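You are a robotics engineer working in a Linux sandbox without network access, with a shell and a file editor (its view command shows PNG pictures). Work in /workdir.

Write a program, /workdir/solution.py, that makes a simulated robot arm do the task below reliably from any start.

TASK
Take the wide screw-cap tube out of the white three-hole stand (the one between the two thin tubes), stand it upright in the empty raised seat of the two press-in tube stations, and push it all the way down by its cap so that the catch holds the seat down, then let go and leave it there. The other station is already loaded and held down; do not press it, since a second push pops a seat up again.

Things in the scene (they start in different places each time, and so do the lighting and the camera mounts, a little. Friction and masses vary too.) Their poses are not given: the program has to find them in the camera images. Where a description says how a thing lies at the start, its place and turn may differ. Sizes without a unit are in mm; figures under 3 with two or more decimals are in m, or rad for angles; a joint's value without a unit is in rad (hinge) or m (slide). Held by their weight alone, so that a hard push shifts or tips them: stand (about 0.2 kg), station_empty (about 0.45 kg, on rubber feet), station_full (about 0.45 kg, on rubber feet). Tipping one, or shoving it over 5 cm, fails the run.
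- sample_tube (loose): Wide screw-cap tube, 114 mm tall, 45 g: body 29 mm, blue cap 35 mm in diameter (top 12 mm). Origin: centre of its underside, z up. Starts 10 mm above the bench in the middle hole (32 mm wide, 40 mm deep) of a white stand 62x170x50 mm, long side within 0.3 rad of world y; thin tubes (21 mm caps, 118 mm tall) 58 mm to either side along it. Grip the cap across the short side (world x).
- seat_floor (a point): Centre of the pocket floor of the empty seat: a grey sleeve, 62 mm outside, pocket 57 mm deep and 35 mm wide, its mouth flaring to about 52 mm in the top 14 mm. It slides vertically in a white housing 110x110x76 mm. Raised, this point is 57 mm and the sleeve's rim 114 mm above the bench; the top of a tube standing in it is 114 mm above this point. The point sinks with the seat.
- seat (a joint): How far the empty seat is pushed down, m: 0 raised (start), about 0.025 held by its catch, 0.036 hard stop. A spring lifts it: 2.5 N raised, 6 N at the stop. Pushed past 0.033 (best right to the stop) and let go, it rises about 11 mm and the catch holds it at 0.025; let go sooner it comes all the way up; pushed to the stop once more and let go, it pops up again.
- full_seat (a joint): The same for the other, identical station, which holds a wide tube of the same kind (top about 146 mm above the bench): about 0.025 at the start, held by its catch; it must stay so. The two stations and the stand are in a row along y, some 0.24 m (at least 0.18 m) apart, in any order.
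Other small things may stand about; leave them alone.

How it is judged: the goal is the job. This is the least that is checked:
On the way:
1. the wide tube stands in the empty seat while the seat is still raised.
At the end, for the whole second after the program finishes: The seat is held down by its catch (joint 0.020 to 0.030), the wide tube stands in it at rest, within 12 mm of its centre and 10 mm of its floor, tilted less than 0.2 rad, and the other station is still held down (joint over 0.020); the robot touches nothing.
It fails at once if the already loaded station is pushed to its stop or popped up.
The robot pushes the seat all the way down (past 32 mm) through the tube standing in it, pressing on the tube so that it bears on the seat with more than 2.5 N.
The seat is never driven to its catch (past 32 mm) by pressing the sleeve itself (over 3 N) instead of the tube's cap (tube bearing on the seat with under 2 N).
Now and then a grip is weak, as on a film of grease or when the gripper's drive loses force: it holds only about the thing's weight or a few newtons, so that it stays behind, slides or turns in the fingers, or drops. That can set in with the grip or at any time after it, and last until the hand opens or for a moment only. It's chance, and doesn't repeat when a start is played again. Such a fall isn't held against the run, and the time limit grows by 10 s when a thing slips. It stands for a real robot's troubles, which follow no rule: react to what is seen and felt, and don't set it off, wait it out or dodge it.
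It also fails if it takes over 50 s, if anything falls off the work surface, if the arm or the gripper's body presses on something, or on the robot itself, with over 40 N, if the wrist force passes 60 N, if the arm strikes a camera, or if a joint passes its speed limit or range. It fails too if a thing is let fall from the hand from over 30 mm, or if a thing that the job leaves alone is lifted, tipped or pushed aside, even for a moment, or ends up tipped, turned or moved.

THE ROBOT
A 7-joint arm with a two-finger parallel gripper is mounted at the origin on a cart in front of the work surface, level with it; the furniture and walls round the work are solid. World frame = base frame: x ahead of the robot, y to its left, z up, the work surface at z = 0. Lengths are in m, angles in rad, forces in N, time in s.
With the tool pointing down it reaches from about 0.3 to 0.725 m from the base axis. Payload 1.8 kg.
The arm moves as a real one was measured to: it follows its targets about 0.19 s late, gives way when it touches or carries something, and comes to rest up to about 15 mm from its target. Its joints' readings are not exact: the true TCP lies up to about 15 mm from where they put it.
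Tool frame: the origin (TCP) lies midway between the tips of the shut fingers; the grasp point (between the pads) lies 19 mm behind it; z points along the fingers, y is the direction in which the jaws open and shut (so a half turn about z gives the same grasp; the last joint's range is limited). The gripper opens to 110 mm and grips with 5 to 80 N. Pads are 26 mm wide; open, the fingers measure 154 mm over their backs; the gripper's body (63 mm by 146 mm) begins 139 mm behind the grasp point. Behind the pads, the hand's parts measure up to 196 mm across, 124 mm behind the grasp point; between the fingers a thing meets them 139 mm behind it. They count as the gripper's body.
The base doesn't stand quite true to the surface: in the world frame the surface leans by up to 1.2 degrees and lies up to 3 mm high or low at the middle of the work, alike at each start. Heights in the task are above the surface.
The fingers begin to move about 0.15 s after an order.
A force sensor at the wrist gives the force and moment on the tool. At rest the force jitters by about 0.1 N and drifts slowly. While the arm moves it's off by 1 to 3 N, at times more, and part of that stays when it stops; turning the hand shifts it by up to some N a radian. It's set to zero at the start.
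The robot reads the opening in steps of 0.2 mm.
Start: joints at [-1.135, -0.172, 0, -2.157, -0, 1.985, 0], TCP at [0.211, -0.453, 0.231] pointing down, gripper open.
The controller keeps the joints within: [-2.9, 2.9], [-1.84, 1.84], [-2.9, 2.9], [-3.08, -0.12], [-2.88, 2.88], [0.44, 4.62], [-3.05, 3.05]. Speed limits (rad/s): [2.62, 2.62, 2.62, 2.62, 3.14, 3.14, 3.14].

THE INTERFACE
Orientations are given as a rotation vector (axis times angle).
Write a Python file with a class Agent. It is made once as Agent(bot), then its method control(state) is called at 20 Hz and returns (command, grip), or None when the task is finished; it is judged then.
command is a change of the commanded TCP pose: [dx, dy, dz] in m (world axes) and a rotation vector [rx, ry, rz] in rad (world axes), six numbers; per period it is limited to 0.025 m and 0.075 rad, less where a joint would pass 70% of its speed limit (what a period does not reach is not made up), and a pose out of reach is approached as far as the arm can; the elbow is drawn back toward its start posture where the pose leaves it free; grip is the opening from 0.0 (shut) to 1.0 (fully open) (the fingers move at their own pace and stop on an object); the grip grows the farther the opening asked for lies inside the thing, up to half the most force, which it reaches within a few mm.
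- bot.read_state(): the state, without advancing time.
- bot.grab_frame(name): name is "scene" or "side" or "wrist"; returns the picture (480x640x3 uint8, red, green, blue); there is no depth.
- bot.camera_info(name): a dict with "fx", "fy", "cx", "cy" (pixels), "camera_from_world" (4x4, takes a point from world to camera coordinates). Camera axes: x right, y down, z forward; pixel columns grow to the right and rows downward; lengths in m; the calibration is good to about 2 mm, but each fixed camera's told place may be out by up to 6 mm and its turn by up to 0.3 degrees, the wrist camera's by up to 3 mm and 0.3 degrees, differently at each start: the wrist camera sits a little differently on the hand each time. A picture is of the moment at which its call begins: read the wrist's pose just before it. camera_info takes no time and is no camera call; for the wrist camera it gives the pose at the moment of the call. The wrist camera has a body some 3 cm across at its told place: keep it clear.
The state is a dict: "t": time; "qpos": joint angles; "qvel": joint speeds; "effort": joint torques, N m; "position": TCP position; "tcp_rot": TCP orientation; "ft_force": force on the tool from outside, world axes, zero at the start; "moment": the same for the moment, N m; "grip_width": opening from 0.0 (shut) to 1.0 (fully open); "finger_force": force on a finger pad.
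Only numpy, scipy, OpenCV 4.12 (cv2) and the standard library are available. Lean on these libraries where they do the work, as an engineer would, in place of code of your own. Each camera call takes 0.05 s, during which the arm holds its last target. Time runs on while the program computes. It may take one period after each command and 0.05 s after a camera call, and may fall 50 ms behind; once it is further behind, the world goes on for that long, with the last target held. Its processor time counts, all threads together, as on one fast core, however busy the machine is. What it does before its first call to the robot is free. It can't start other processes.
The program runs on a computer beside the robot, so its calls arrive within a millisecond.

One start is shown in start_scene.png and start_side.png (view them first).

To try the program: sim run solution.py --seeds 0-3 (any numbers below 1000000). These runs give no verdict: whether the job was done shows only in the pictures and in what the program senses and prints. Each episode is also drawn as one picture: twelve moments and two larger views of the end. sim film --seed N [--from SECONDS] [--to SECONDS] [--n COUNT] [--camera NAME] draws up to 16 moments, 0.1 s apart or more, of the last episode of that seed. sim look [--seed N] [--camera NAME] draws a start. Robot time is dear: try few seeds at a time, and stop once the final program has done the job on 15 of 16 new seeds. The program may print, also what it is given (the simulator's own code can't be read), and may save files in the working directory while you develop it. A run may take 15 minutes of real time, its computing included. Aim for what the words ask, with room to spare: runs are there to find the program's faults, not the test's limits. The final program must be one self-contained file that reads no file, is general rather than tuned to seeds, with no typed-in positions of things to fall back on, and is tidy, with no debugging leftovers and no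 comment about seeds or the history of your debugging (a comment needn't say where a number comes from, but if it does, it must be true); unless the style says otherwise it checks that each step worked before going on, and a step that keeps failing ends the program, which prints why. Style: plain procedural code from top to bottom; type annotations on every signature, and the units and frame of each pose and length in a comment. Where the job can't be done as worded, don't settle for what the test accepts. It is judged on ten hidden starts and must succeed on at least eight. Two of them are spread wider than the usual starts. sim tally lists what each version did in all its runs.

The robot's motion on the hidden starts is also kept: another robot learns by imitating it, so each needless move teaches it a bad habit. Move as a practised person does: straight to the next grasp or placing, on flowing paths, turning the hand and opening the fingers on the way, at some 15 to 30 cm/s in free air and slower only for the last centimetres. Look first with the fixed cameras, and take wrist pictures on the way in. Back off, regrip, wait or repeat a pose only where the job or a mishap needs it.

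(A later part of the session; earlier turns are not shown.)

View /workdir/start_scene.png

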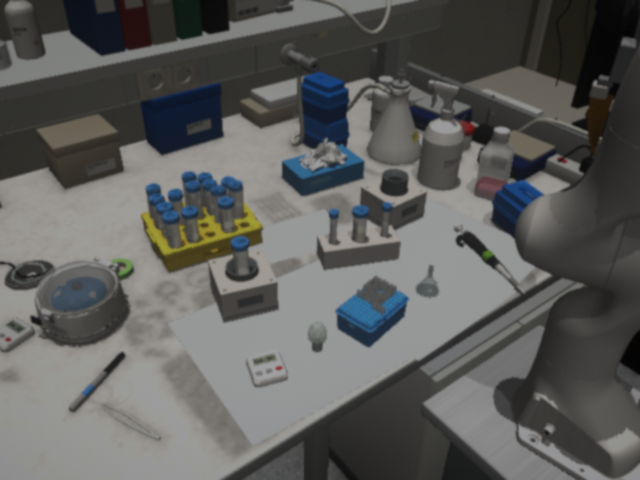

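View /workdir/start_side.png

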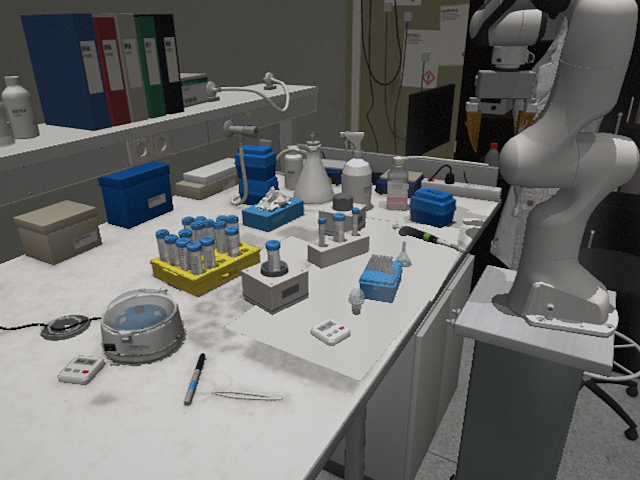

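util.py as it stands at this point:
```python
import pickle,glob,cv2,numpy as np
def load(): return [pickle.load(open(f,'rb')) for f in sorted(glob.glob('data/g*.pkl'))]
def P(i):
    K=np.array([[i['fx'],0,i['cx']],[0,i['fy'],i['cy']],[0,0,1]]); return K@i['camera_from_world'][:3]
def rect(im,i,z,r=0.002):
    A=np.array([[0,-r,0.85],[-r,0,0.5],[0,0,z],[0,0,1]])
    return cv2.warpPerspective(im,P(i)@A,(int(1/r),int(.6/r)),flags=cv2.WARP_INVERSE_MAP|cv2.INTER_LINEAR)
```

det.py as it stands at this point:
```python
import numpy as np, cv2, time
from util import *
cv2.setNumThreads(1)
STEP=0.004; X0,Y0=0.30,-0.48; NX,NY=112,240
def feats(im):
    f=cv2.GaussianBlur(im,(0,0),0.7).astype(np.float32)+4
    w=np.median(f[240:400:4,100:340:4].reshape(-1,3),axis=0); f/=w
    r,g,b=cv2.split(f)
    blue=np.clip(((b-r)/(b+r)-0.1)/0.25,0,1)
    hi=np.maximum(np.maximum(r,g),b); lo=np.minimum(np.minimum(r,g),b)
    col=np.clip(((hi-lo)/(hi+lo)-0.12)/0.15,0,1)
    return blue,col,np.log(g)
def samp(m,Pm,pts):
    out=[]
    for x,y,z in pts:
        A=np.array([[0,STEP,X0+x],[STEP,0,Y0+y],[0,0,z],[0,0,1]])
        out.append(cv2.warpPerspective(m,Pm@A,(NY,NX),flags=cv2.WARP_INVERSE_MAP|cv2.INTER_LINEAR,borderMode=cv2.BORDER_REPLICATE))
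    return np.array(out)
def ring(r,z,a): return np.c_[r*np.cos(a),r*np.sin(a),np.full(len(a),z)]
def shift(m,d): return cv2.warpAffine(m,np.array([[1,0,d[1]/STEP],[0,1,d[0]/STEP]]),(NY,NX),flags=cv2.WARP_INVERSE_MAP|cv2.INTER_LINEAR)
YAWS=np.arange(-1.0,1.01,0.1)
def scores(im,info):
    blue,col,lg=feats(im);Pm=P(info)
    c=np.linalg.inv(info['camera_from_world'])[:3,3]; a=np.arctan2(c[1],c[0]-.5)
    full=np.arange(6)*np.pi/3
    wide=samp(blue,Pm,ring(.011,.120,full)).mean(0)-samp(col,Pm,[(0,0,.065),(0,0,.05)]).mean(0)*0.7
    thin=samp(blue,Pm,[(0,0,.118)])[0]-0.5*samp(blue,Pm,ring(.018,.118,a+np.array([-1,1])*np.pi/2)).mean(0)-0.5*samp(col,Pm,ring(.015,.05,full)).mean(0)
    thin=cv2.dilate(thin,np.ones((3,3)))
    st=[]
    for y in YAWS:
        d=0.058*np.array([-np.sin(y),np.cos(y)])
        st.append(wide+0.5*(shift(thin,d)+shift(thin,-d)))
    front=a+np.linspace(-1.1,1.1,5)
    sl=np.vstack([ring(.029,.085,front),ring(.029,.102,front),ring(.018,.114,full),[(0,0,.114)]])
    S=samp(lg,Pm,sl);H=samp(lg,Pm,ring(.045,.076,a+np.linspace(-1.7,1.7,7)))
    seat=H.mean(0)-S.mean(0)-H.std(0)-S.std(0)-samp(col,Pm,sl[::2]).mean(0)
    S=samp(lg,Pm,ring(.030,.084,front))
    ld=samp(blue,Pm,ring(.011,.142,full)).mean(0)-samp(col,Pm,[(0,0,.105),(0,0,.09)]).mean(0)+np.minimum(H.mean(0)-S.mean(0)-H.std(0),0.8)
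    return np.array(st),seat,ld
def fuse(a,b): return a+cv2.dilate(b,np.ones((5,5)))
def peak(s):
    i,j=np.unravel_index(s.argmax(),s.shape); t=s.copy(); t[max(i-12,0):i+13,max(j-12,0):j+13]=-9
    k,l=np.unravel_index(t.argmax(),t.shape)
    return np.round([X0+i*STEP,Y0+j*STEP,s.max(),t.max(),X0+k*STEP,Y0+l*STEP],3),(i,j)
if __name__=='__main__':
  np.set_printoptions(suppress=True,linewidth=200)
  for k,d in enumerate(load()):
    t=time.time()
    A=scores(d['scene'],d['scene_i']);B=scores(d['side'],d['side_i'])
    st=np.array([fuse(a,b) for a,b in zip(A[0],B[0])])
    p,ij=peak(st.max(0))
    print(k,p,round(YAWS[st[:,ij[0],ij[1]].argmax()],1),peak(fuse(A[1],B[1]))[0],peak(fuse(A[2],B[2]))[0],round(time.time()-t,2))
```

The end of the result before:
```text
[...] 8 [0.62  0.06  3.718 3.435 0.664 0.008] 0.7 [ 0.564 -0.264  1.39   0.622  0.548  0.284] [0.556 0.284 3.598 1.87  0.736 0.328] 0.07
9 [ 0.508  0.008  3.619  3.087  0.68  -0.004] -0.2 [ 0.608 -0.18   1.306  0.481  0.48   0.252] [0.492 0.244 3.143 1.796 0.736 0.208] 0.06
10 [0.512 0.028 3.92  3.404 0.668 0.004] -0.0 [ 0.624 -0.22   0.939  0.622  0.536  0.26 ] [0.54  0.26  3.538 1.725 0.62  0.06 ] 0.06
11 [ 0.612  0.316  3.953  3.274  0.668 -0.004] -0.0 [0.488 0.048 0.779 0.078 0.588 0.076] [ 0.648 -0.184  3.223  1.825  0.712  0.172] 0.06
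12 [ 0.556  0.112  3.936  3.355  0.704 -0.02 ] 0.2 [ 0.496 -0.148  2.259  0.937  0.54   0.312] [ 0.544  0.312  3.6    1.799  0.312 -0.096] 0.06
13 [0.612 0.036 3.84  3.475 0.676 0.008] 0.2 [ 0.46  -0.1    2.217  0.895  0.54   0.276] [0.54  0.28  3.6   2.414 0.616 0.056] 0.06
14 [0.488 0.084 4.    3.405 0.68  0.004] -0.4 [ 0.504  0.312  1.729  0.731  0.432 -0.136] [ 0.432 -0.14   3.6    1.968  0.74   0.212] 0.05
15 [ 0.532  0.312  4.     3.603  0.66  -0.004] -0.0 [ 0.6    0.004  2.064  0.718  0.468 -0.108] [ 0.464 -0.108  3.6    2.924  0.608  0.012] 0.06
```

```bash
cd /workdir; python3 - <<'E'
s=open('det.py').read()
s=s.replace("wide=samp(blue,Pm,ring(.011,.120,full)).mean(0)-samp(col,Pm,[(0,0,.065),(0,0,.05)]).mean(0)*0.7","wide=samp(blue,Pm,ring(.011,.120,full)).mean(0)-samp(col,Pm,[(0,0,.085),(0,0,.07),(0,0,.05)]).mean(0)-0.6*samp(blue,Pm,ring(.028,.118,a+np.array([-1,1])*np.pi/2)).mean(0)")
s=s.replace("-0.5*samp(col,Pm,ring(.015,.05,full)).mean(0)","-0.5*samp(col,Pm,ring(.015,.05,full)).mean(0)-0.5*samp(blue,Pm,[(0,0,.09),(0,0,.075)]).mean(0)")
s=s.replace("wide+0.5*(shift(thin,d)+shift(thin,-d))","wide+0.7*(shift(thin,d)+shift(thin,-d))")
s=s.replace("""    print(k,p""","""    L,l=peak(fuse(A[2],B[2]));se=fuse(A[1],B[1]);I,J=np.indices(se.shape)
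    for q in (ij,l): se[np.hypot(I-q[0],J-q[1])*STEP<.12]=-9
    print(k,p""").replace("peak(fuse(A[1],B[1]))[0]","peak(se)[0]")
open('det.py','w').write(s)
E
python3 det.py
```

```text
0 [0.56  0.04  4.62  2.798 0.588 0.092] -0.3 [ 0.436 -0.152  1.502  0.26   0.544 -0.16 ] [ 0.584  0.312  3.397  1.776  0.3   -0.064] 0.09
1 [0.528 0.096 4.8   3.339 0.72  0.276] 0.2 [ 0.556  0.308  1.93   0.179  0.448 -0.236] [ 0.596 -0.192  3.6    1.938  0.644  0.06 ] 0.07
2 [ 0.588 -0.032  4.753  3.26   0.656 -0.004] -0.3 [ 0.536  0.34   2.01   0.377  0.464 -0.112] [ 0.556 -0.292  3.6    2.073  0.628  0.02 ] 0.06
3 [ 0.58  -0.12   4.753  2.991  0.72   0.276] -0.0 [0.572 0.08  1.786 0.29  0.472 0.232] [0.516 0.344 3.6   1.798 0.572 0.08 ] 0.07
4 [ 0.604 -0.132  4.767  3.373  0.628 -0.072] -0.0 [ 0.48   0.004  1.401  0.092  0.448 -0.228] [0.504 0.34  3.6   2.044 0.628 0.064] 0.06
5 [0.636 0.056 4.173 3.52  0.652 0.004] 0.3 [ 0.536 -0.14   2.102  0.731  0.44   0.044] [0.576 0.316 3.6   2.272 0.624 0.068] 0.06
6 [0.572 0.268 4.8   3.238 0.732 0.272] 0.1 [ 0.532 -0.168  1.642  0.47   0.432  0.176] [0.512 0.016 3.6   1.949 0.644 0.052] 0.06
7 [0.52  0.024 4.763 3.234 0.712 0.276] -0.2 [ 0.636 -0.232  1.648  0.303  0.448 -0.252] [ 0.536  0.26   3.6    1.762  0.644 -0.24 ] 0.08
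8 [0.624 0.056 4.095 3.182 0.732 0.268] 0.7 [ 0.564 -0.264  1.39   0.275  0.46  -0.148] [0.556 0.284 3.598 1.87  0.736 0.328] 0.05
9 [0.508 0.008 4.337 2.821 0.724 0.272] -0.2 [ 0.608 -0.18   1.306  0.315  0.456 -0.212] [0.492 0.244 3.143 1.796 0.736 0.208] 0.05
10 [0.512 0.028 4.716 2.709 0.724 0.276] -0.0 [ 0.624 -0.22   0.939  0.317  0.516 -0.112] [0.54  0.26  3.538 1.725 0.62  0.06 ] 0.06
11 [0.612 0.316 4.751 3.008 0.724 0.276] -0.0 [0.488 0.048 0.779 0.078 0.588 0.076] [ 0.648 -0.184  3.223  1.825  0.712  0.172] 0.05
12 [0.556 0.112 4.732 2.95  0.66  0.032] 0.2 [ 0.496 -0.148  2.259  0.694  0.428  0.04 ] [ 0.544  0.312  3.6    1.799  0.312 -0.096] 0.05
13 [0.612 0.036 4.276 3.236 0.72  0.272] 0.2 [ 0.46  -0.1    2.217  0.192  0.436  0.408] [0.54  0.28  3.6   2.414 0.616 0.056] 0.05
14 [0.488 0.084 4.8   3.171 0.724 0.28 ] -0.4 [ 0.504  0.312  1.729  0.18   0.576 -0.156] [ 0.432 -0.14   3.6    1.968  0.74   0.212] 0.06
15 [0.532 0.312 4.8   3.241 0.64  0.036] -0.0 [ 0.6    0.004  2.064  0.388  0.444 -0.24 ] [ 0.464 -0.108  3.6    2.924  0.608  0.012] 0.06
```

```bash
cd /workdir; (sed -e '/^if __name__/,$d' -e 's/from util import \*//' det.py; cat <<'E'
import pickle
from scipy.spatial.transform import Rotation as R
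def P(i):
    K=np.array([[i['fx'],0,i['cx']],[0,i['fy'],i['cy']],[0,0,1]]); return K@i['camera_from_world'][:3]
class Agent:
    def __init__(s,bot): s.bot=bot; s.g=s.run(); s.log=[]; s.pics=[]
    def control(s,st):
        s.st=st
        try: return next(s.g)
        except StopIteration:
            pickle.dump((s.log,s.pics),open('data/p%d.pkl'%time.time_ns(),'wb')); return None
    def pic(s,n='wrist'):
        st=s.bot.read_state(); i=s.bot.camera_info(n); s.pics.append((n,st,i,s.bot.grab_frame(n)))
    def go(s,p,rot,T,grip,hold=0.0,every=0):
        p0,r0,t0=s.p.copy(),s.r,s.st['t']; dr=(rot*r0.inv()).as_rotvec(); k=0
        while True:
            k+=1
            if every and k%every==0: s.pic()
            t=s.bot.read_state()['t']+.05-t0; u=min(t/T,1); u=u*u*(3-2*u)
            q=p0+(p-p0)*u; r=R.from_rotvec(dr*u)*r0
            d=q-s.p; d*=min(1,.024/(np.linalg.norm(d)+1e-9)); c=np.r_[d,(r*s.r.inv()).as_rotvec()]; s.p,s.r=s.p+d,r
            s.log.append((s.st,s.p.copy(),r.as_rotvec()))
            yield c,grip
            if t>T+hold: return
    def run(s):
        s.p=s.st['position'].copy(); s.r=R.from_rotvec(s.st['tcp_rot'])
        s.pic('scene');s.pic('side')
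        A=scores(s.pics[0][3],s.pics[0][2]);B=scores(s.pics[1][3],s.pics[1][2])
        st=np.array([fuse(a,b) for a,b in zip(A[0],B[0])]); p,ij=peak(st.max(0)); yaw=YAWS[st[:,ij[0],ij[1]].argmax()]
        se=peak(fuse(A[1],B[1]))[0]; print(p,yaw,se)
        rot=R.from_euler('z',yaw-np.pi/2)*R.from_euler('x',np.pi)
        yield from s.go(np.r_[p[:2],.23],rot,2.6,.6,1.,6)
        yield from s.go(np.r_[p[:2],.15],rot,.7,.6,1.,6)
        s.pic('scene');s.pic('side')
        yield from s.go(np.r_[p[:2],.155],rot,.2,.6,.8)
        yield from s.go(np.r_[p[:2],.155]+[.005,.005,0],rot,.2,.6,.8)
        yield from s.go(np.r_[p[:2],.26],rot,.7,.6,0,6)
        yield from s.go(np.r_[se[:2],.26],rot,1.6,.32,1.,6)
        yield from s.go(np.r_[se[:2],.18],rot,.7,0,1.,6)
        s.pic('scene');s.pic('side')
E
) > probe.py; sim run probe.py --seeds 8; sim run probe.py --seeds 11;  sim run probe.py --seeds 2
python3 - <<'E'
from util import *
from scipy.spatial.transform import Rotation as R
np.set_printoptions(suppress=True,linewidth=200,precision=1)
fs=sorted(glob.glob('data/p*.pkl'))
log,pics=pickle.load(open(fs[0],'rb'))
for st,p,r in log[::2]:
    print('%.2f'%st['t'],p*1e3,(st['position']-p)*1e3,(R.from_rotvec(st['tcp_rot'])*R.from_rotvec(r).inv()).as_rotvec()*1e3,st['ft_force'],'%.1f'%(st['grip_width']*110))
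ims=[]
for f in fs:
    log,pics=pickle.load(open(f,'rb'))
    w=[p for p in pics if p[0]=='wrist'];print(len(w))
    ims+=[w[i][3][...,::-1] for i in (5,9,14,19,22,-1)]
cv2.imwrite('pics/w.png',np.vstack([np.hstack(ims[i*3:i*3+3]) for i in range(4)]))
E
```

View /workdir/pics/w.png

```text
seed 8: ran (13.95 s)
  peaks (forces smoothed over 0.04 s; joint_speed as a share of its limit): {'wrist_N': 1.93, 'joint_speed': 0.24}
  printed:
    [0.624 0.056 4.095 3.182 0.732 0.268] 0.6999999999999997 [ 0.564 -0.264  1.39   0.622  0.548  0.284]
seed 8 drawn, picture: /workdir/pics/film_17_8.png
1 run
seed 11: ran (13.95 s)
  peaks (forces smoothed over 0.04 s; joint_speed as a share of its limit): {'wrist_N': 3.05, 'joint_speed': 0.54}
  printed:
    [0.612 0.316 4.751 3.008 0.724 0.276] -2.220446049250313e-16 [0.488 0.048 0.779 0.078 0.588 0.076]
seed 11 drawn, picture: /workdir/pics/film_18_11.png
1 run
seed 2: ran (13.95 s)
  peaks (forces smoothed over 0.04 s; joint_speed as a share of its limit): {'wrist_N': 1.79, 'joint_speed': 0.27}
  printed:
    [ 0.604 -0.132  4.767  3.373  0.628 -0.072] -2.220446049250313e-16 [0.48  0.004 1.401 0.371 0.508 0.332]
seed 2 drawn, picture: /workdir/pics/film_19_2.png
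1 run
0.00 [ 214.7 -447.8  230.2] [-4.  -4.9  0. ] [ 0.   0.  -2.5] [0. 0. 0.] 110.0
0.20 [ 221.5 -439.5  230.2] [-10.7 -13.1  -0. ] [ 0.1  0.2 -6.7] [-0.1 -0.2  0.1] 110.0
0.30 [ 231.2 -427.5  230.2] [-19.1 -24.   -0.5] [ 0.9  1.  -9.5] [-1.3 -0.1  0.3] 101.0
0.45 [ 250.7 -403.5  230.2] [-29.9 -40.4  -2.9] [  4.5   5.6 -10.2] [-1.1  1.6  0.3] 68.2
0.55 [ 266.6 -383.9  230.2] [-36.1 -50.8  -4.2] [  6.    9.6 -12.2] [-1.1 -0.1 -1.2] 66.3
0.65 [ 284.5 -361.9  230.2] [-39.5 -57.8  -4.8] [  6.7  12.  -13.7] [ 0.3 -0.5  0.6] 66.1
0.80 [ 314.4 -325.1  230.2] [-41.8 -64.4  -4.1] [  5.1  12.5 -14.5] [ 1.7  1.6 -0.7] 65.9
0.90 [ 336.  -298.6  230.2] [-46.5 -70.4  -3.1] [  2.4  12.4 -16. ] [ 0.6  0.1 -0.6] 65.9
1.00 [ 358.5 -270.8  230.1] [-48.6 -73.3  -2.5] [  1.8   9.8 -18.6] [-0.6 -2.6 -0.9] 65.9
1.15 [ 388.8 -233.5  230.1] [-44.1 -66.9  -2.1] [ -1.2   8.9 -18.1] [ 3.5  3.7 -0.6] 65.9
1.25 [ 417.4 -198.3  230.1] [-53.7 -76.1  -1.9] [ -4.4   9.8 -17.9] [ 0.4  2.  -2.3] 65.9
1.35 [ 441.2 -169.1  230.1] [-57.8 -77.4  -2.5] [ -4.4   9.7 -20.7] [ 4.  -0.9  1. ] 65.9
1.50 [ 471.4 -131.8  230.1] [-56.3 -64.8  -2.8] [-10.9  11.9 -20.5] [ 0.9 -0.  -0.1] 65.9
1.60 [498.8 -98.1 230.1] [-65.7 -70.2  -1.9] [-17.2  11.4 -18.8] [0.4 0.1 0.1] 65.9
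1.70 [520.4 -71.6 230.1] [-67.1 -68.9  -0.4] [-18.6   7.3 -21. ] [-1.5  0.7 -0.6] 65.9
1.85 [550.3 -34.8 230. ] [-61.4 -57.8   1. ] [ -9.9  -0.6 -20.6] [ 0.4  2.3 -0.4] 65.9
1.95 [568.1 -12.8 230. ] [-59.8 -54.1   0.4] [ -6.   -2.4 -18.4] [0.9 0.2 0.3] 65.9
2.05 [584.    6.8 230. ] [-54.9 -50.6   0.3] [ -8.2  -6.2 -16.4] [-0.2  0.2 -2.5] 65.9
2.20 [603.6  30.8 230. ] [-42.7 -39.5  -0.3] [ -6.  -16.2 -10.1] [1.7 1.2 0.8] 65.9
2.30 [613.3  42.8 230. ] [-36.5 -33.2  -1.7] [ -2.5 -18.   -6.9] [1.2 0.  0.5] 65.9
2.40 [620.   51.1 230. ] [-29.1 -25.2  -2.3] [ -0.8 -17.1  -2.5] [ 2.2  1.5 -0.6] 65.9
2.55 [624.  56. 230.] [-16.3  -8.9  -3. ] [  4.9 -15.2   5.4] [ 0.7  1.1 -0.5] 65.9
2.65 [624.  56. 230.] [-9.3 -0.8 -3.8] [  8.1 -12.9   8.9] [ 0.7  0.6 -1.2] 65.9
2.75 [624.  56. 230.] [-4.8  2.9 -4.3] [ 10.4 -10.9  10.2] [-0.4  0.7 -0.6] 65.9
2.90 [624.  56. 230.] [-2.   2.1 -4.6] [ 9.2 -9.2  8.1] [ 0.1  0.1 -0.5] 65.9
3.00 [624.  56. 230.] [-1.4  0.6 -4.3] [ 6.6 -9.   6.1] [ 0.3 -0.4 -0.5] 65.9
3.10 [624.  56. 230.] [-0.9 -0.6 -4.1] [ 3.8 -9.2  4.6] [ 0.2 -0.4  0.2] 65.9
3.25 [624.  56. 230.] [-0.3 -1.6 -4.3] [-0.9 -9.5  3.6] [ 0.6  0.2 -0.1] 65.9
3.35 [624.  56. 230.] [-0.1 -1.8 -4.6] [-3.3 -9.4  3.6] [ 0.6  0.3 -0.3] 65.9
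3.45 [624.  56. 230.] [ 0.2 -2.4 -4.8] [-5.8 -9.5  3.2] [-0.1  0.4 -0. ] 65.9
3.60 [624.  56. 230.] [ 0.6 -3.4 -5.1] [-10.1  -9.7   2.1] [0.5 0.2 0.1] 65.9
3.70 [624.   56.  225.6] [ 0.9 -3.9 -0.8] [-12.3  -9.8   1.7] [ 0.6  0.2 -0.1] 65.9
3.80 [624.   56.  214.1] [ 1.  -4.4 10.3] [-14.2  -9.6   1. ] [ 0.7  0.3 -0.1] 65.9
3.90 [624.  56. 190.] [ 0.7 -4.8 33.4] [-15.6  -7.9  -0.2] [1.  0.1 0.4] 65.9
4.05 [624.   56.  173.3] [-3.1 -5.4 41.5] [-18.1   6.2  -0.8] [-0.3  1.4  1.5] 65.9
4.15 [624.   56.  159.4] [-3.4 -5.1 42.7] [-17.2   9.   -0. ] [-0.  -0.3  1. ] 65.9
4.25 [624.  56. 150.] [-3.7 -4.5 33.8] [-14.8  12.3   0.7] [ 0.6 -0.3 -0.9] 65.9
4.40 [624.  56. 150.] [-4.9 -3.8  8. ] [-11.2  19.9   1.5] [ 0.   0.9 -0.7] 65.9
4.50 [624.  56. 150.] [-5.3 -3.8 -1.7] [-10.5  22.9   1.4] [ 0.5 -0.4 -1.3] 65.9
4.60 [624.  56. 150.] [-5.3 -4.3 -4.7] [-12.   23.2   1.1] [-0.4  0.3  0. ] 65.9
4.75 [624.  56. 150.] [-4.4 -4.6 -4.9] [-14.4  20.8   0.8] [ 0.3  0.6 -0.1] 65.9
4.85 [624.  56. 150.] [-4.2 -4.3 -5.1] [-14.8  20.5   0.2] [0.3 0.7 0.3] 65.9
4.95 [624.  56. 150.] [-4.2 -4.3 -5.4] [-15.1  20.6  -1. ] [0.1 0.6 0.1] 65.9
5.10 [624.  56. 150.] [-4.1 -4.4 -5.7] [-15.6  20.6  -3. ] [0.1 0.4 0.2] 65.9
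5.20 [624.  56. 150.] [-4.  -4.2 -5.9] [-15.7  20.7  -4. ] [0.3 0.4 0.3] 65.9
5.30 [624.  56. 150.] [-4.  -4.3 -6.1] [-15.9  20.8  -5.4] [0.3 0.2 0.2] 65.9
5.55 [624.  56. 155.] [ -4.   -4.2 -11.5] [-16.5  20.9  -7.7] [0.4 0.3 0.2] 65.9
5.65 [624.  56. 155.] [ -3.8  -4.1 -11.1] [-16.4  20.3  -7.8] [-0.   0.1 -0.3] 65.9
5.75 [624.  56. 155.] [-3.1 -4.1 -9.4] [-16.   17.5  -8.1] [-0.  -0.1 -0.5] 65.9
5.85 [624.  56. 155.] [-2.6 -4.2 -7.6] [-15.9  14.7  -8.2] [ 0.4 -0.1  0.4] 65.9
5.95 [624.  56. 155.] [-2.3 -4.2 -6.5] [-16.   13.1  -8.3] [0.5 0.  0.3] 65.9
6.05 [624.  56. 155.] [-2.3 -4.2 -6.4] [-16.   12.9  -8.3] [ 0.1 -0.3  0.2] 65.9
6.15 [624.  56. 155.] [-2.4 -4.1 -6.5] [-16.1  13.2  -8.2] [ 0.4 -0.2  0.2] 65.9
6.25 [624.  56. 155.] [-2.4 -4.2 -6.6] [-16.2  13.4  -8.2] [ 0.3 -0.2  0.2] 65.9
6.35 [624.  56. 155.] [-2.5 -4.2 -6.8] [-16.4  13.8  -8.2] [0.5 0.2 0.1] 65.9
6.45 [624.8  56.8 155. ] [-3.3 -5.  -6.9] [-16.4  14.   -8.2] [ 0.4 -0.   0.1] 65.9
6.55 [628.2  60.2 155. ] [-6.8 -8.4 -7.1] [-16.4  14.3  -8.2] [ 0.4 -0.3 -0. ] 65.9
6.65 [629.  61. 155.] [-7.3 -8.8 -6.8] [-16.6  13.8  -8.1] [ 0.1 -0.4  0. ] 65.9
6.75 [629.  61. 155.] [-6.3 -7.1 -5.7] [-16.6  11.3  -6.2] [0.6 0.4 0. ] 65.9
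6.85 [629.  61. 155.] [-5.1 -5.2 -4.5] [-16.3   8.5  -4.3] [-0.1  0.2  0. ] 65.9
6.95 [629.  61. 155.] [-4.6 -4.2 -3.9] [-16.3   7.2  -3.5] [0.7 0.4 0.1] 65.9
7.05 [629.  61. 155.] [-4.5 -4.2 -3.9] [-16.5   7.2  -4.2] [ 0.7  0.7 -0.4] 65.9
7.15 [629.  61. 155.] [-4.6 -4.5 -4. ] [-16.8   7.4  -5.4] [ 0.4  0.3 -0. ] 65.9
7.25 [629.  61. 155.] [-4.6 -4.8 -4.1] [-16.9   7.6  -6.6] [ 0.4  0.  -0.4] 65.9
7.35 [629.  61. 155.] [-4.6 -5.  -4.1] [-17.1   7.6  -7.4] [ 0.4  0.1 -0.4] 65.9
7.45 [629.  61. 155.] [-4.6 -4.9 -4.1] [-17.1   7.7  -8. ] [ 0.4  0.1 -0.2] 65.9
7.55 [628.7  60.7 160.8] [ -4.3  -4.6 -10. ] [-17.2   7.8  -8.3] [0.4 0.  0.1] 65.9
7.65 [628.   60.  175.8] [ -3.4  -3.8 -24.9] [-17.2   7.4  -8.4] [ 0.1  0.5 -0.4] 65.9
7.75 [626.5  58.5 207.5] [  0.3  -2.1 -54.3] [-16.4   2.8  -8.3] [ 0.7  0.9 -0.5] 65.9
7.90 [625.5  57.5 229.4] [  5.2  -1.5 -63. ] [-15.7  -3.3  -8.7] [ 0.8  0.2 -2. ] 65.9
8.00 [624.6  56.6 247.6] [  6.1  -1.8 -63.6] [-16.4  -1.8  -9.1] [ 0.5  1.1 -0.3] 65.9
8.10 [624.  56. 260.] [  6.4  -2.6 -51.5] [-16.8  -3.9 -10. ] [-0.6  1.7  1. ] 65.9
8.25 [623.3  52.4 260. ] [  5.6  -0.6 -16.9] [-16.6 -12.3 -10.9] [-0.4 -0.6  1.4] 65.9
8.35 [621.4  42.2 260. ] [ 6.2  9.  -4.1] [-16.5 -15.6 -10.8] [0.7 1.  1.5] 65.9
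8.45 [616.6  16.8 260. ] [10.3 32.4 -0.3] [-16.8 -16.   -9.8] [-0.4  1.4  0.6] 43.4
8.60 [612.4  -5.7 260. ] [13.8 43.7 -1.7] [-19.8 -11.7  -8.8] [0.1 1.3 1.4] 35.5
8.70 [607.6 -31.4 260. ] [17.9 54.9 -3.4] [-22.7  -7.6  -6.9] [ 1.5  2.  -0.4] 35.2
8.80 [600.6 -68.8 260. ] [22.5 70.  -5.2] [-24.6  -2.   -7.1] [0.5 3.5 0.1] 35.2
8.95 [ 594. -104.  260.] [22.4 64.1 -5.9] [-24.9   4.8 -11.2] [ 3.5 -1.  -0.7] 35.2
9.05 [ 588.4 -133.8  260. ] [22.1 66.1 -5.2] [-25.2   7.4 -10.7] [1.2 1.9 0.9] 35.2
9.15 [ 581.2 -172.1  260. ] [22.  72.1 -4.3] [-25.3   9.4 -11.3] [ 0.3 -0.6  1. ] 35.2
9.30 [ 575.6 -202.3  260. ] [16.5 55.6 -3.5] [-23.6  10.9 -14.8] [ 0.6 -0.1  1. ] 35.2
9.40 [ 571.4 -224.8  260. ] [13.5 51.6 -3.4] [-22.7  11.6 -13.5] [2.4 0.4 0.2] 35.2
9.50 [ 566.6 -250.3  260. ] [ 9.8 50.6 -3.2] [-21.5  12.1 -13. ] [-1.5  2.9  0.2] 35.2
9.65 [ 564.7 -260.4  260. ] [-0.5 27.8 -2.8] [-18.5  11.6 -14.6] [-0.9 -1.8 -0.2] 35.2
9.75 [ 564. -264.  260.] [-4.6 15.8 -2.2] [-17.7   9.7 -13.6] [ 0.9 -0.3  1. ] 35.2
9.85 [ 564. -264.  260.] [-6.9  4.1 -1.9] [-17.7   7.5 -12.8] [ 0.3 -0.6 -0.1] 35.2
10.00 [ 564. -264.  260.] [-7.3 -3.3 -2.6] [-17.8   6.7 -12.2] [ 0.1 -0.7 -0.3] 35.2
10.10 [ 564. -264.  260.] [-6.4 -3.4 -3.1] [-17.9   6.8 -11.2] [-0.1  0.2 -0.1] 35.2
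10.20 [ 564. -264.  260.] [-5.6 -2.6 -3.3] [-17.8   6.9  -9.6] [0.1 0.2 0. ] 35.2
10.35 [ 564. -264.  260.] [-4.8 -1.5 -3. ] [-17.7   6.2  -7.4] [ 0.5  0.2 -0.1] 35.2
10.45 [ 564. -264.  260.] [-4.5 -1.  -3. ] [-17.4   5.9  -6.6] [0.2 0.1 0. ] 35.2
10.55 [ 564. -264.  260.] [-4.3 -0.9 -2.9] [-16.9   5.5  -6.2] [ 0.2  0.1 -0.1] 35.2
10.70 [ 564. -264.  260.] [-4.3 -0.9 -3. ] [-16.    5.1  -6.4] [0.2 0.2 0.1] 35.2
10.80 [ 564.  -264.   258.8] [-4.3 -0.8 -1.9] [-15.4   4.9  -6.4] [0.3 0.1 0.2] 35.2
10.90 [ 564.  -264.   250.6] [-4.2 -0.8  6.4] [-14.9   4.7  -6.3] [ 0.3 -0.1 -0.1] 35.2
11.00 [ 564.  -264.   236.7] [-4.2 -0.5 19.8] [-13.9   5.1  -6.1] [0.3 0.4 0.7] 26.2
11.15 [ 564.  -264.   211.5] [-5.1 -0.1 38.6] [-10.3  12.3  -5.9] [0.1 1.2 0.1] 1.4
11.25 [ 564.  -264.   195.9] [-4.7 -0.3 43.9] [-9.1 15.5 -5.8] [0.3 0.9 1.6] 0.5
11.35 [ 564.  -264.   184.4] [-3.8 -1.  38.5] [-9.3 16.4 -5.6] [ 1.  -1.2 -0.1] 0.5
11.50 [ 564. -264.  180.] [-4.1 -1.  14.9] [-7.7 22.5 -5. ] [ 1.6 -0.1 -1.2] 0.5
11.60 [ 564. -264.  180.] [-4.9 -0.8  2. ] [-6.2 26.7 -4.8] [ 1.   0.8 -0.3] 0.5
11.70 [ 564. -264.  180.] [-5.3 -0.6 -3.8] [-5.4 28.  -4.7] [ 0.1 -0.1 -0.9] 0.5
11.85 [ 564. -264.  180.] [-4.7 -0.6 -4.3] [-5.3 25.9 -4.5] [0.3 0.2 0.2] 0.5
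11.95 [ 564. -264.  180.] [-4.4 -0.7 -4.3] [-5.2 25.1 -4.6] [0.3 0.  0.2] 0.5
12.05 [ 564. -264.  180.] [-4.3 -0.6 -4.3] [-4.8 24.6 -4.5] [ 0.3 -0.1 -0.1] 0.5
12.20 [ 564. -264.  180.] [-4.2 -0.5 -4.3] [-4.  24.2 -4.4] [-0.   0.1  0. ] 0.5
12.30 [ 564. -264.  180.] [-4.1 -0.4 -4.3] [-3.6 23.9 -4.4] [0.1 0.1 0.2] 0.5
12.40 [ 564. -264.  180.] [-4.1 -0.3 -4.3] [-3.2 23.8 -4.2] [ 0.4 -0.1  0.1] 0.5
29
29
29
```

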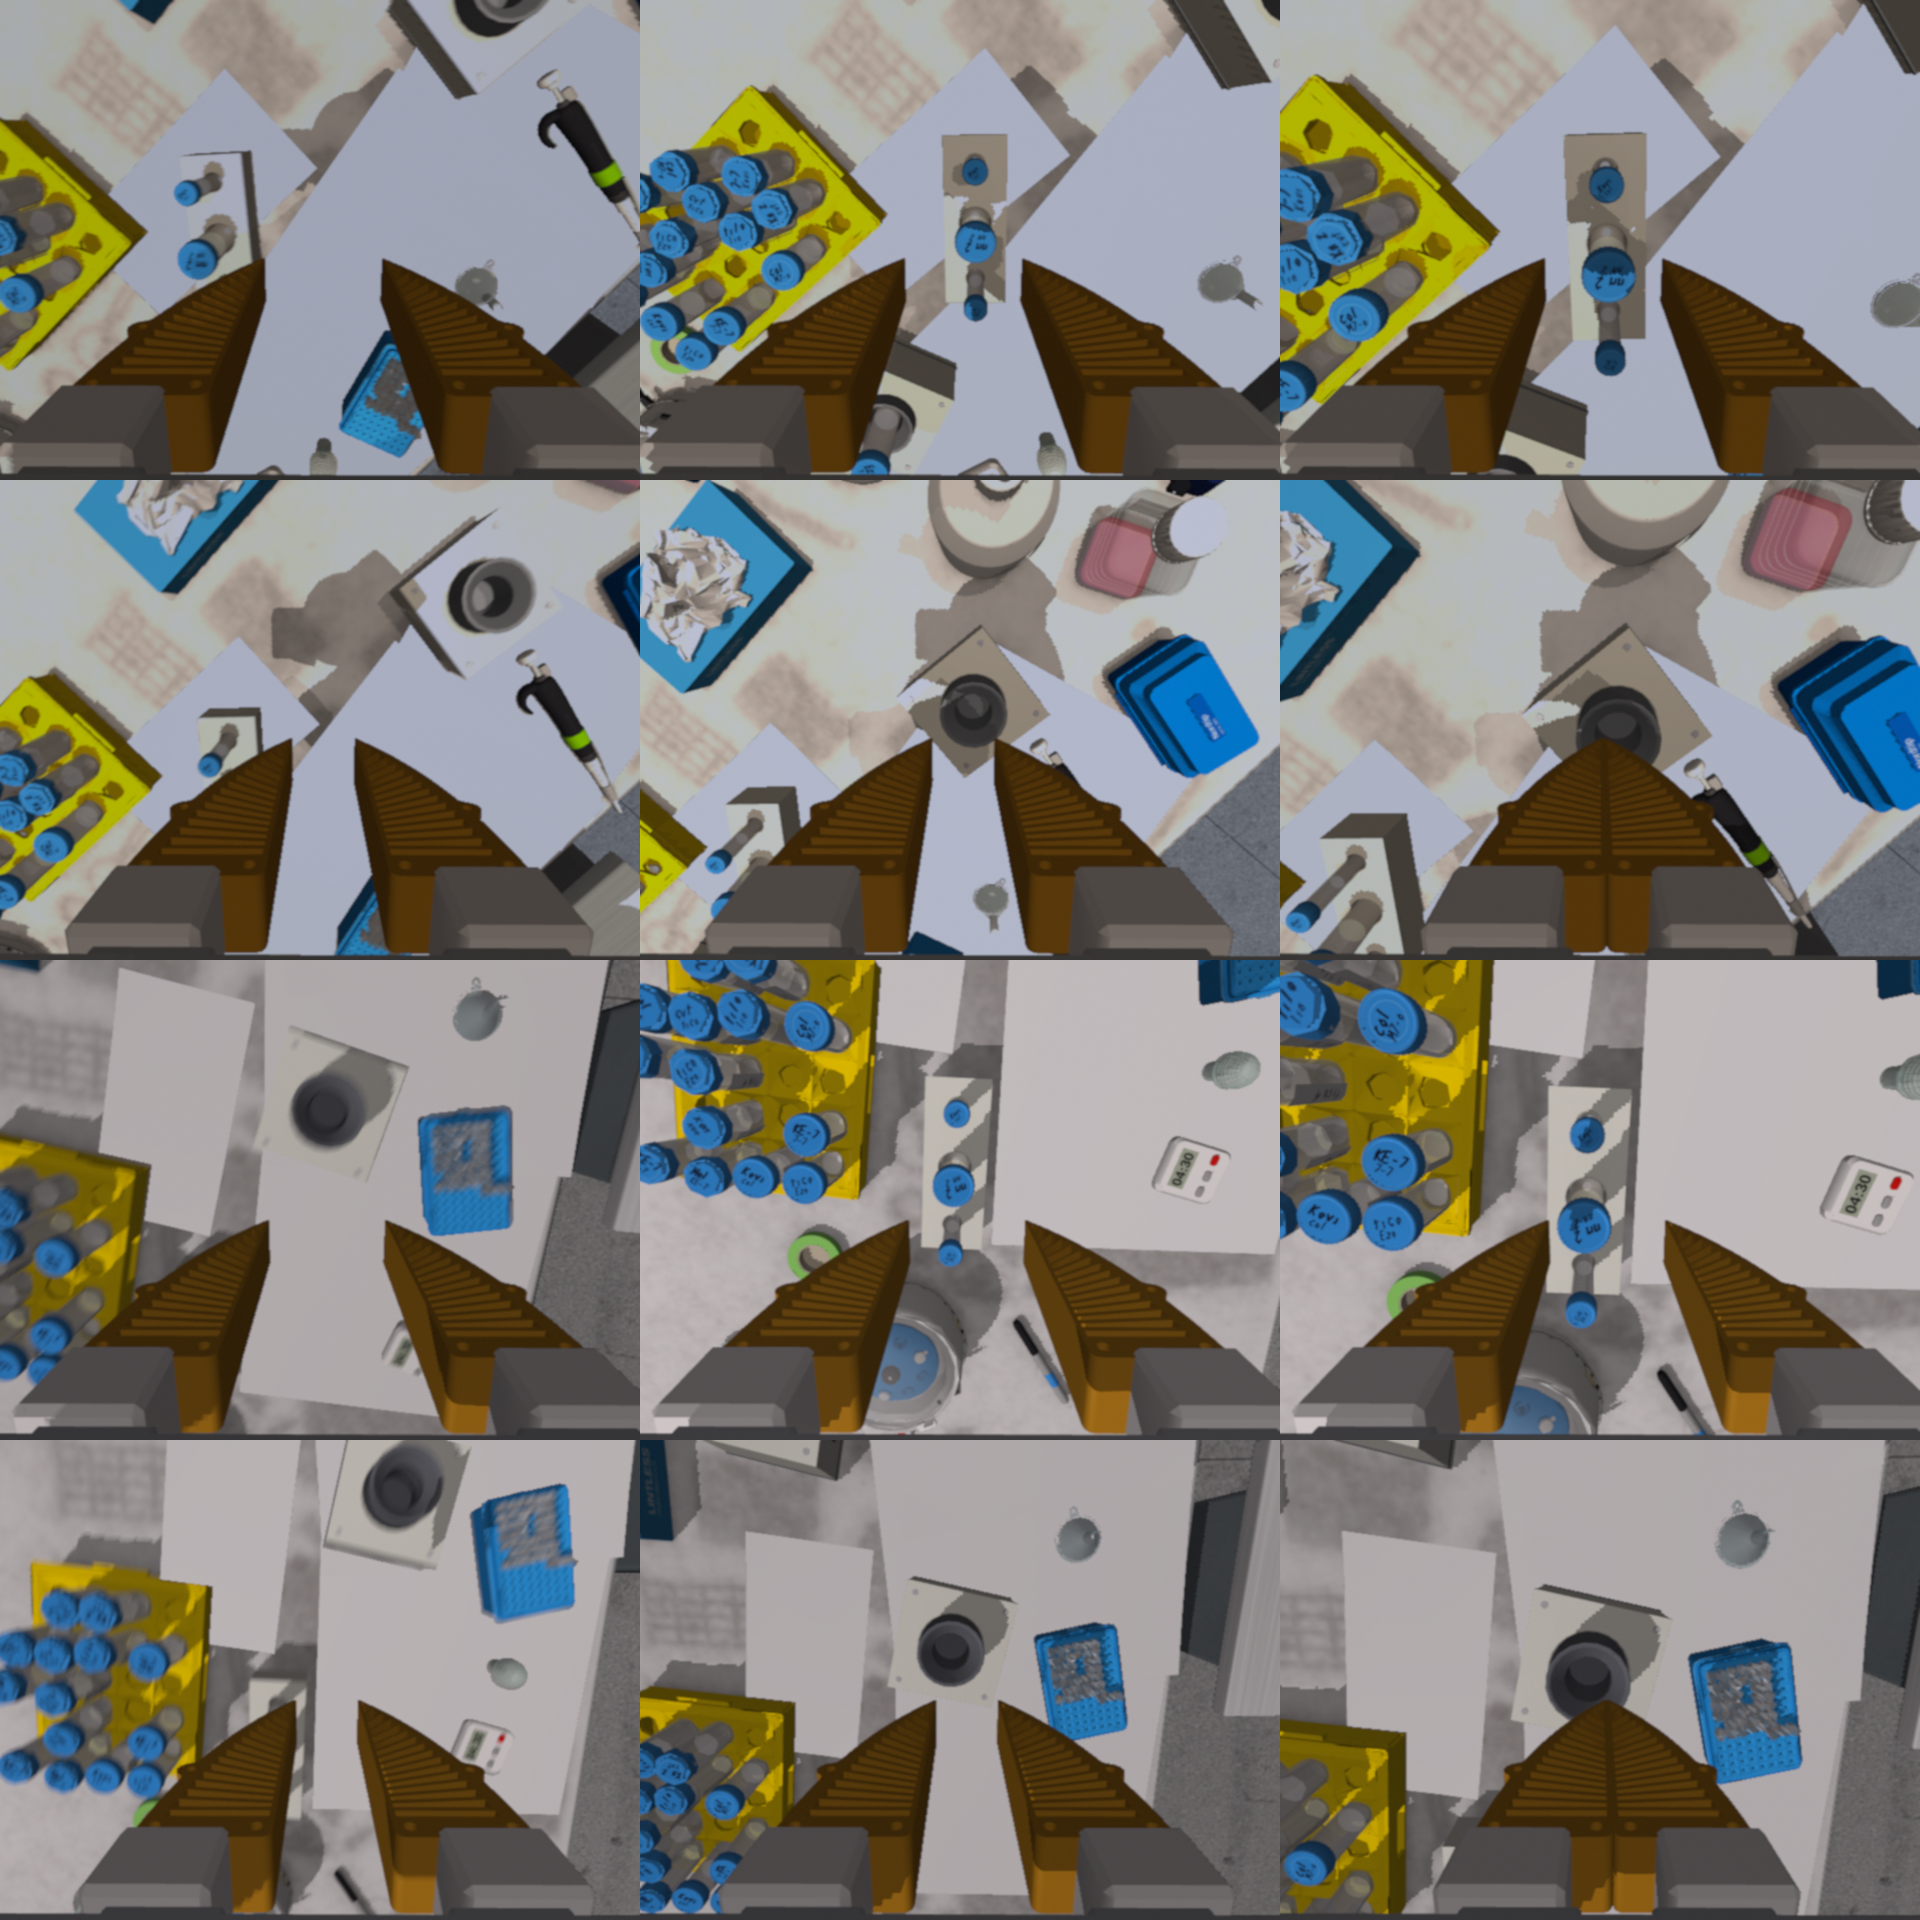

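```bash
cd /workdir; cat > off1.py <<'E'
from util import *
from scipy.spatial.transform import Rotation as R
from scipy.optimize import least_squares
np.set_printoptions(suppress=True,linewidth=200,precision=1)
fs=sorted(glob.glob('data/p*.pkl')); L=[pickle.load(open(f,'rb')) for f in fs]
def sim(log,dl,w,z):
    t=np.array([l[0]['t'] for l in log]);c=np.array([l[1] for l in log]);m=np.array([l[0]['position'] for l in log])
    tc=np.r_[t[1:]-.05,t[-1]]; x=m[0].copy();v=np.zeros(3);out=[];T=np.arange(0,t[-1]+.01,.005)
    tt=np.c_[tc,tc+.0499].ravel()
    cc=np.stack([np.vstack([m[:1],c[:-1]]),c],1).reshape(-1,3)
    U=np.stack([np.interp(T-dl,tt,cc[:,i]) for i in range(3)],1)
    for u in U:
        out.append(x.copy()); v+=.005*(w*w*(u-x)-2*z*w*v); x+=.005*v
    return m-np.array(out)[np.round(t/.005).astype(int)]
def res(p):
    return np.concatenate([(lambda e:(e[4:]-e[:-4]).ravel())(sim(l[0],*p)) for l in L])*1e3
r=least_squares(res,[.03,12,.8],diff_step=.02);print(r.x.tolist(),np.sqrt((r.fun**2).mean()))
for l in L: print((sim(l[0],*r.x)[::6]*1e3).T)
# finger tips
for d in load():
    im=d['wrist'].astype(np.float32);r_,g,b=cv2.split(im)
    m=((r_-b)/(r_+b+10)>.4)&(g>.4*r_)
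    out=[]
    for sl in (slice(150,320),slice(320,490)):
        mm=m[245:300,sl];v,u=np.nonzero(mm);v0=v.min();rows=mm[v0+6:v0+20]
        e=[np.nonzero(x)[0] for x in rows]
        out+=[v0+245,np.mean([x.max() if sl.start==150 else x.min() for x in e])+sl.start]
    print(np.array(out),(out[1]+out[3])/2,out[3]-out[1])
cv2.imwrite('pics/f.png',cv2.resize(d['wrist'][230:330,190:450,::-1],None,fx=6,fy=6,interpolation=cv2.INTER_NEAREST))
E
python3 off1.py
```

View /workdir/pics/f.png

```text
[0.07800561125823614, 9.406705136475255, 0.552588155501597] 2.144398924654129
[[  0.    0.4   6.6   9.4  -0.5  -8.8  -7.8  -6.6  -3.3  -0.1   0.6   0.7  -3.7  -5.3  -4.2  -4.   -3.1  -2.3  -2.5  -2.7  -4.9  -4.7  -4.6   2.6   4.4   4.6   8.4   3.5  -7.   -6.8  -4.9  -4.3
   -4.2  -3.8  -5.3  -4.3  -4.1]
 [  0.   -3.2  -4.8  -1.1   3.8   6.9   3.4   3.    0.4  -1.4  -3.4  -4.8  -4.5  -4.3  -4.3  -4.3  -4.1  -4.2  -4.2  -4.2  -4.5  -4.9  -4.8  -4.2  -4.8  -5.9 -10.5 -13.5  -7.   -0.5  -1.7  -0.9
   -0.5  -1.   -0.6  -0.6  -0.3]
 [  0.   -2.9  -4.1  -2.1  -2.8   0.9  -0.3  -3.   -4.6  -4.3  -5.1  -4.5  -0.6  -1.6  -5.6  -6.1  -6.9  -6.9  -6.8  -6.8  -3.9  -4.1  -4.2  -6.6  -4.4  -4.1  -5.5  -3.5  -2.8  -2.6  -3.   -3.
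   -2.8  -0.8  -1.7  -4.3  -4.4]]
[[  0.    0.8  12.   14.4   4.5 -10.1 -15.3 -14.6  -7.3   2.1   0.9   0.1  -2.7  -5.5  -4.8  -4.7  -4.3  -3.7  -4.1  -4.2  -6.4  -6.1  -5.9   0.5   2.1   4.5   8.7   8.2   1.7  -2.8  -4.9  -4.8
   -4.4  -5.1  -8.2  -7.2  -7.1]
 [  0.   -4.   -5.9   0.7   2.5   1.1  -5.6  -3.3  -9.   -3.4  -4.1  -5.1  -7.8  -9.8  -8.3  -8.4  -8.2  -8.2  -8.4  -8.7 -10.2 -10.3 -10.1  -6.7  -6.5  -5.6  -6.1 -11.3  -8.5  -1.8  -4.2  -3.6
   -4.   -4.3  -5.2  -5.5  -5.7]
 [  0.   -4.1  -3.6  -1.1  -3.1  -0.4   2.8   9.1 -10.1  -8.8  -9.4  -8.3  -2.9  -1.5  -7.3  -6.9  -7.   -7.1  -7.3  -7.   -3.2  -3.6  -3.8  -6.1  -4.3  -5.8  -3.3   1.3   0.4  -0.6  -2.   -2.
   -2.1  -1.4  -0.4  -3.1  -3.1]]
[[ 0.  -0.7  3.4  4.8 -4.3 -5.3 -3.8 -4.3 -2.7 -1.3 -1.3 -1.6 -4.9 -6.2 -5.3 -5.4 -4.9 -4.2 -4.2 -4.4 -6.  -6.  -5.9  1.2  2.4  4.4  6.9  3.   0.7 -1.4 -3.2 -3.2 -2.9 -3.6 -6.8 -5.8 -5.8]
 [ 0.  -2.2 -4.4 -1.8  4.4  7.7  5.3  4.9  2.2  0.2 -1.1 -2.2 -0.8  0.1 -0.8 -1.9 -2.8 -3.1 -3.  -2.8 -2.6 -3.2 -3.  -4.6 -5.5 -4.5 -5.  -3.5 -4.2 -7.  -5.5 -4.8 -4.3 -3.8 -2.8 -2.4 -2.1]
 [ 0.  -1.2 -4.1 -3.1 -2.  -0.5 -2.4 -3.4 -4.2 -3.9 -4.3 -3.7 -0.9 -1.6 -5.2 -5.3 -6.5 -7.1 -6.7 -6.8 -4.9 -4.9 -5.  -7.  -4.4 -5.2 -5.  -0.6 -0.8 -1.1 -2.2 -2.1 -2.3 -1.6 -0.5 -3.2 -3.2]]
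[262.  226.3 262.  423.7] 325.0 197.42857142857144
[261.  221.6 270.  439.3] 330.42857142857144 217.71428571428572
[260.  224.9 259.  423. ] 323.9642857142857 198.07142857142856
[270.  202.1 258.  435.3] 318.67857142857144 233.21428571428572
[262.  226.3 262.  423.4] 324.82142857142856 197.0714285714286
[255.  226.4 255.  423.9] 325.14285714285717 197.42857142857144
[261.  225.7 260.  425. ] 325.3571428571429 199.28571428571428
[260.  223.4 259.  421.8] 322.57142857142856 198.42857142857142
[260.  223.2 261.  421.4] 322.32142857142856 198.21428571428572
[261.  222.9 260.  418.1] 320.4642857142857 195.2142857142857
Traceback (most recent call last):
  File "/workdir/off1.py", line 27, in <module>
    out+=[v0+245,np.mean([x.max() if sl.start==150 else x.min() for x in e])+sl.start]
                          ~~~~~^^
ValueError: zero-size array to reduction operation maximum which has no identity
```

```text
The path /workdir/pics/f.png does not exist. Please provide a valid path.
```

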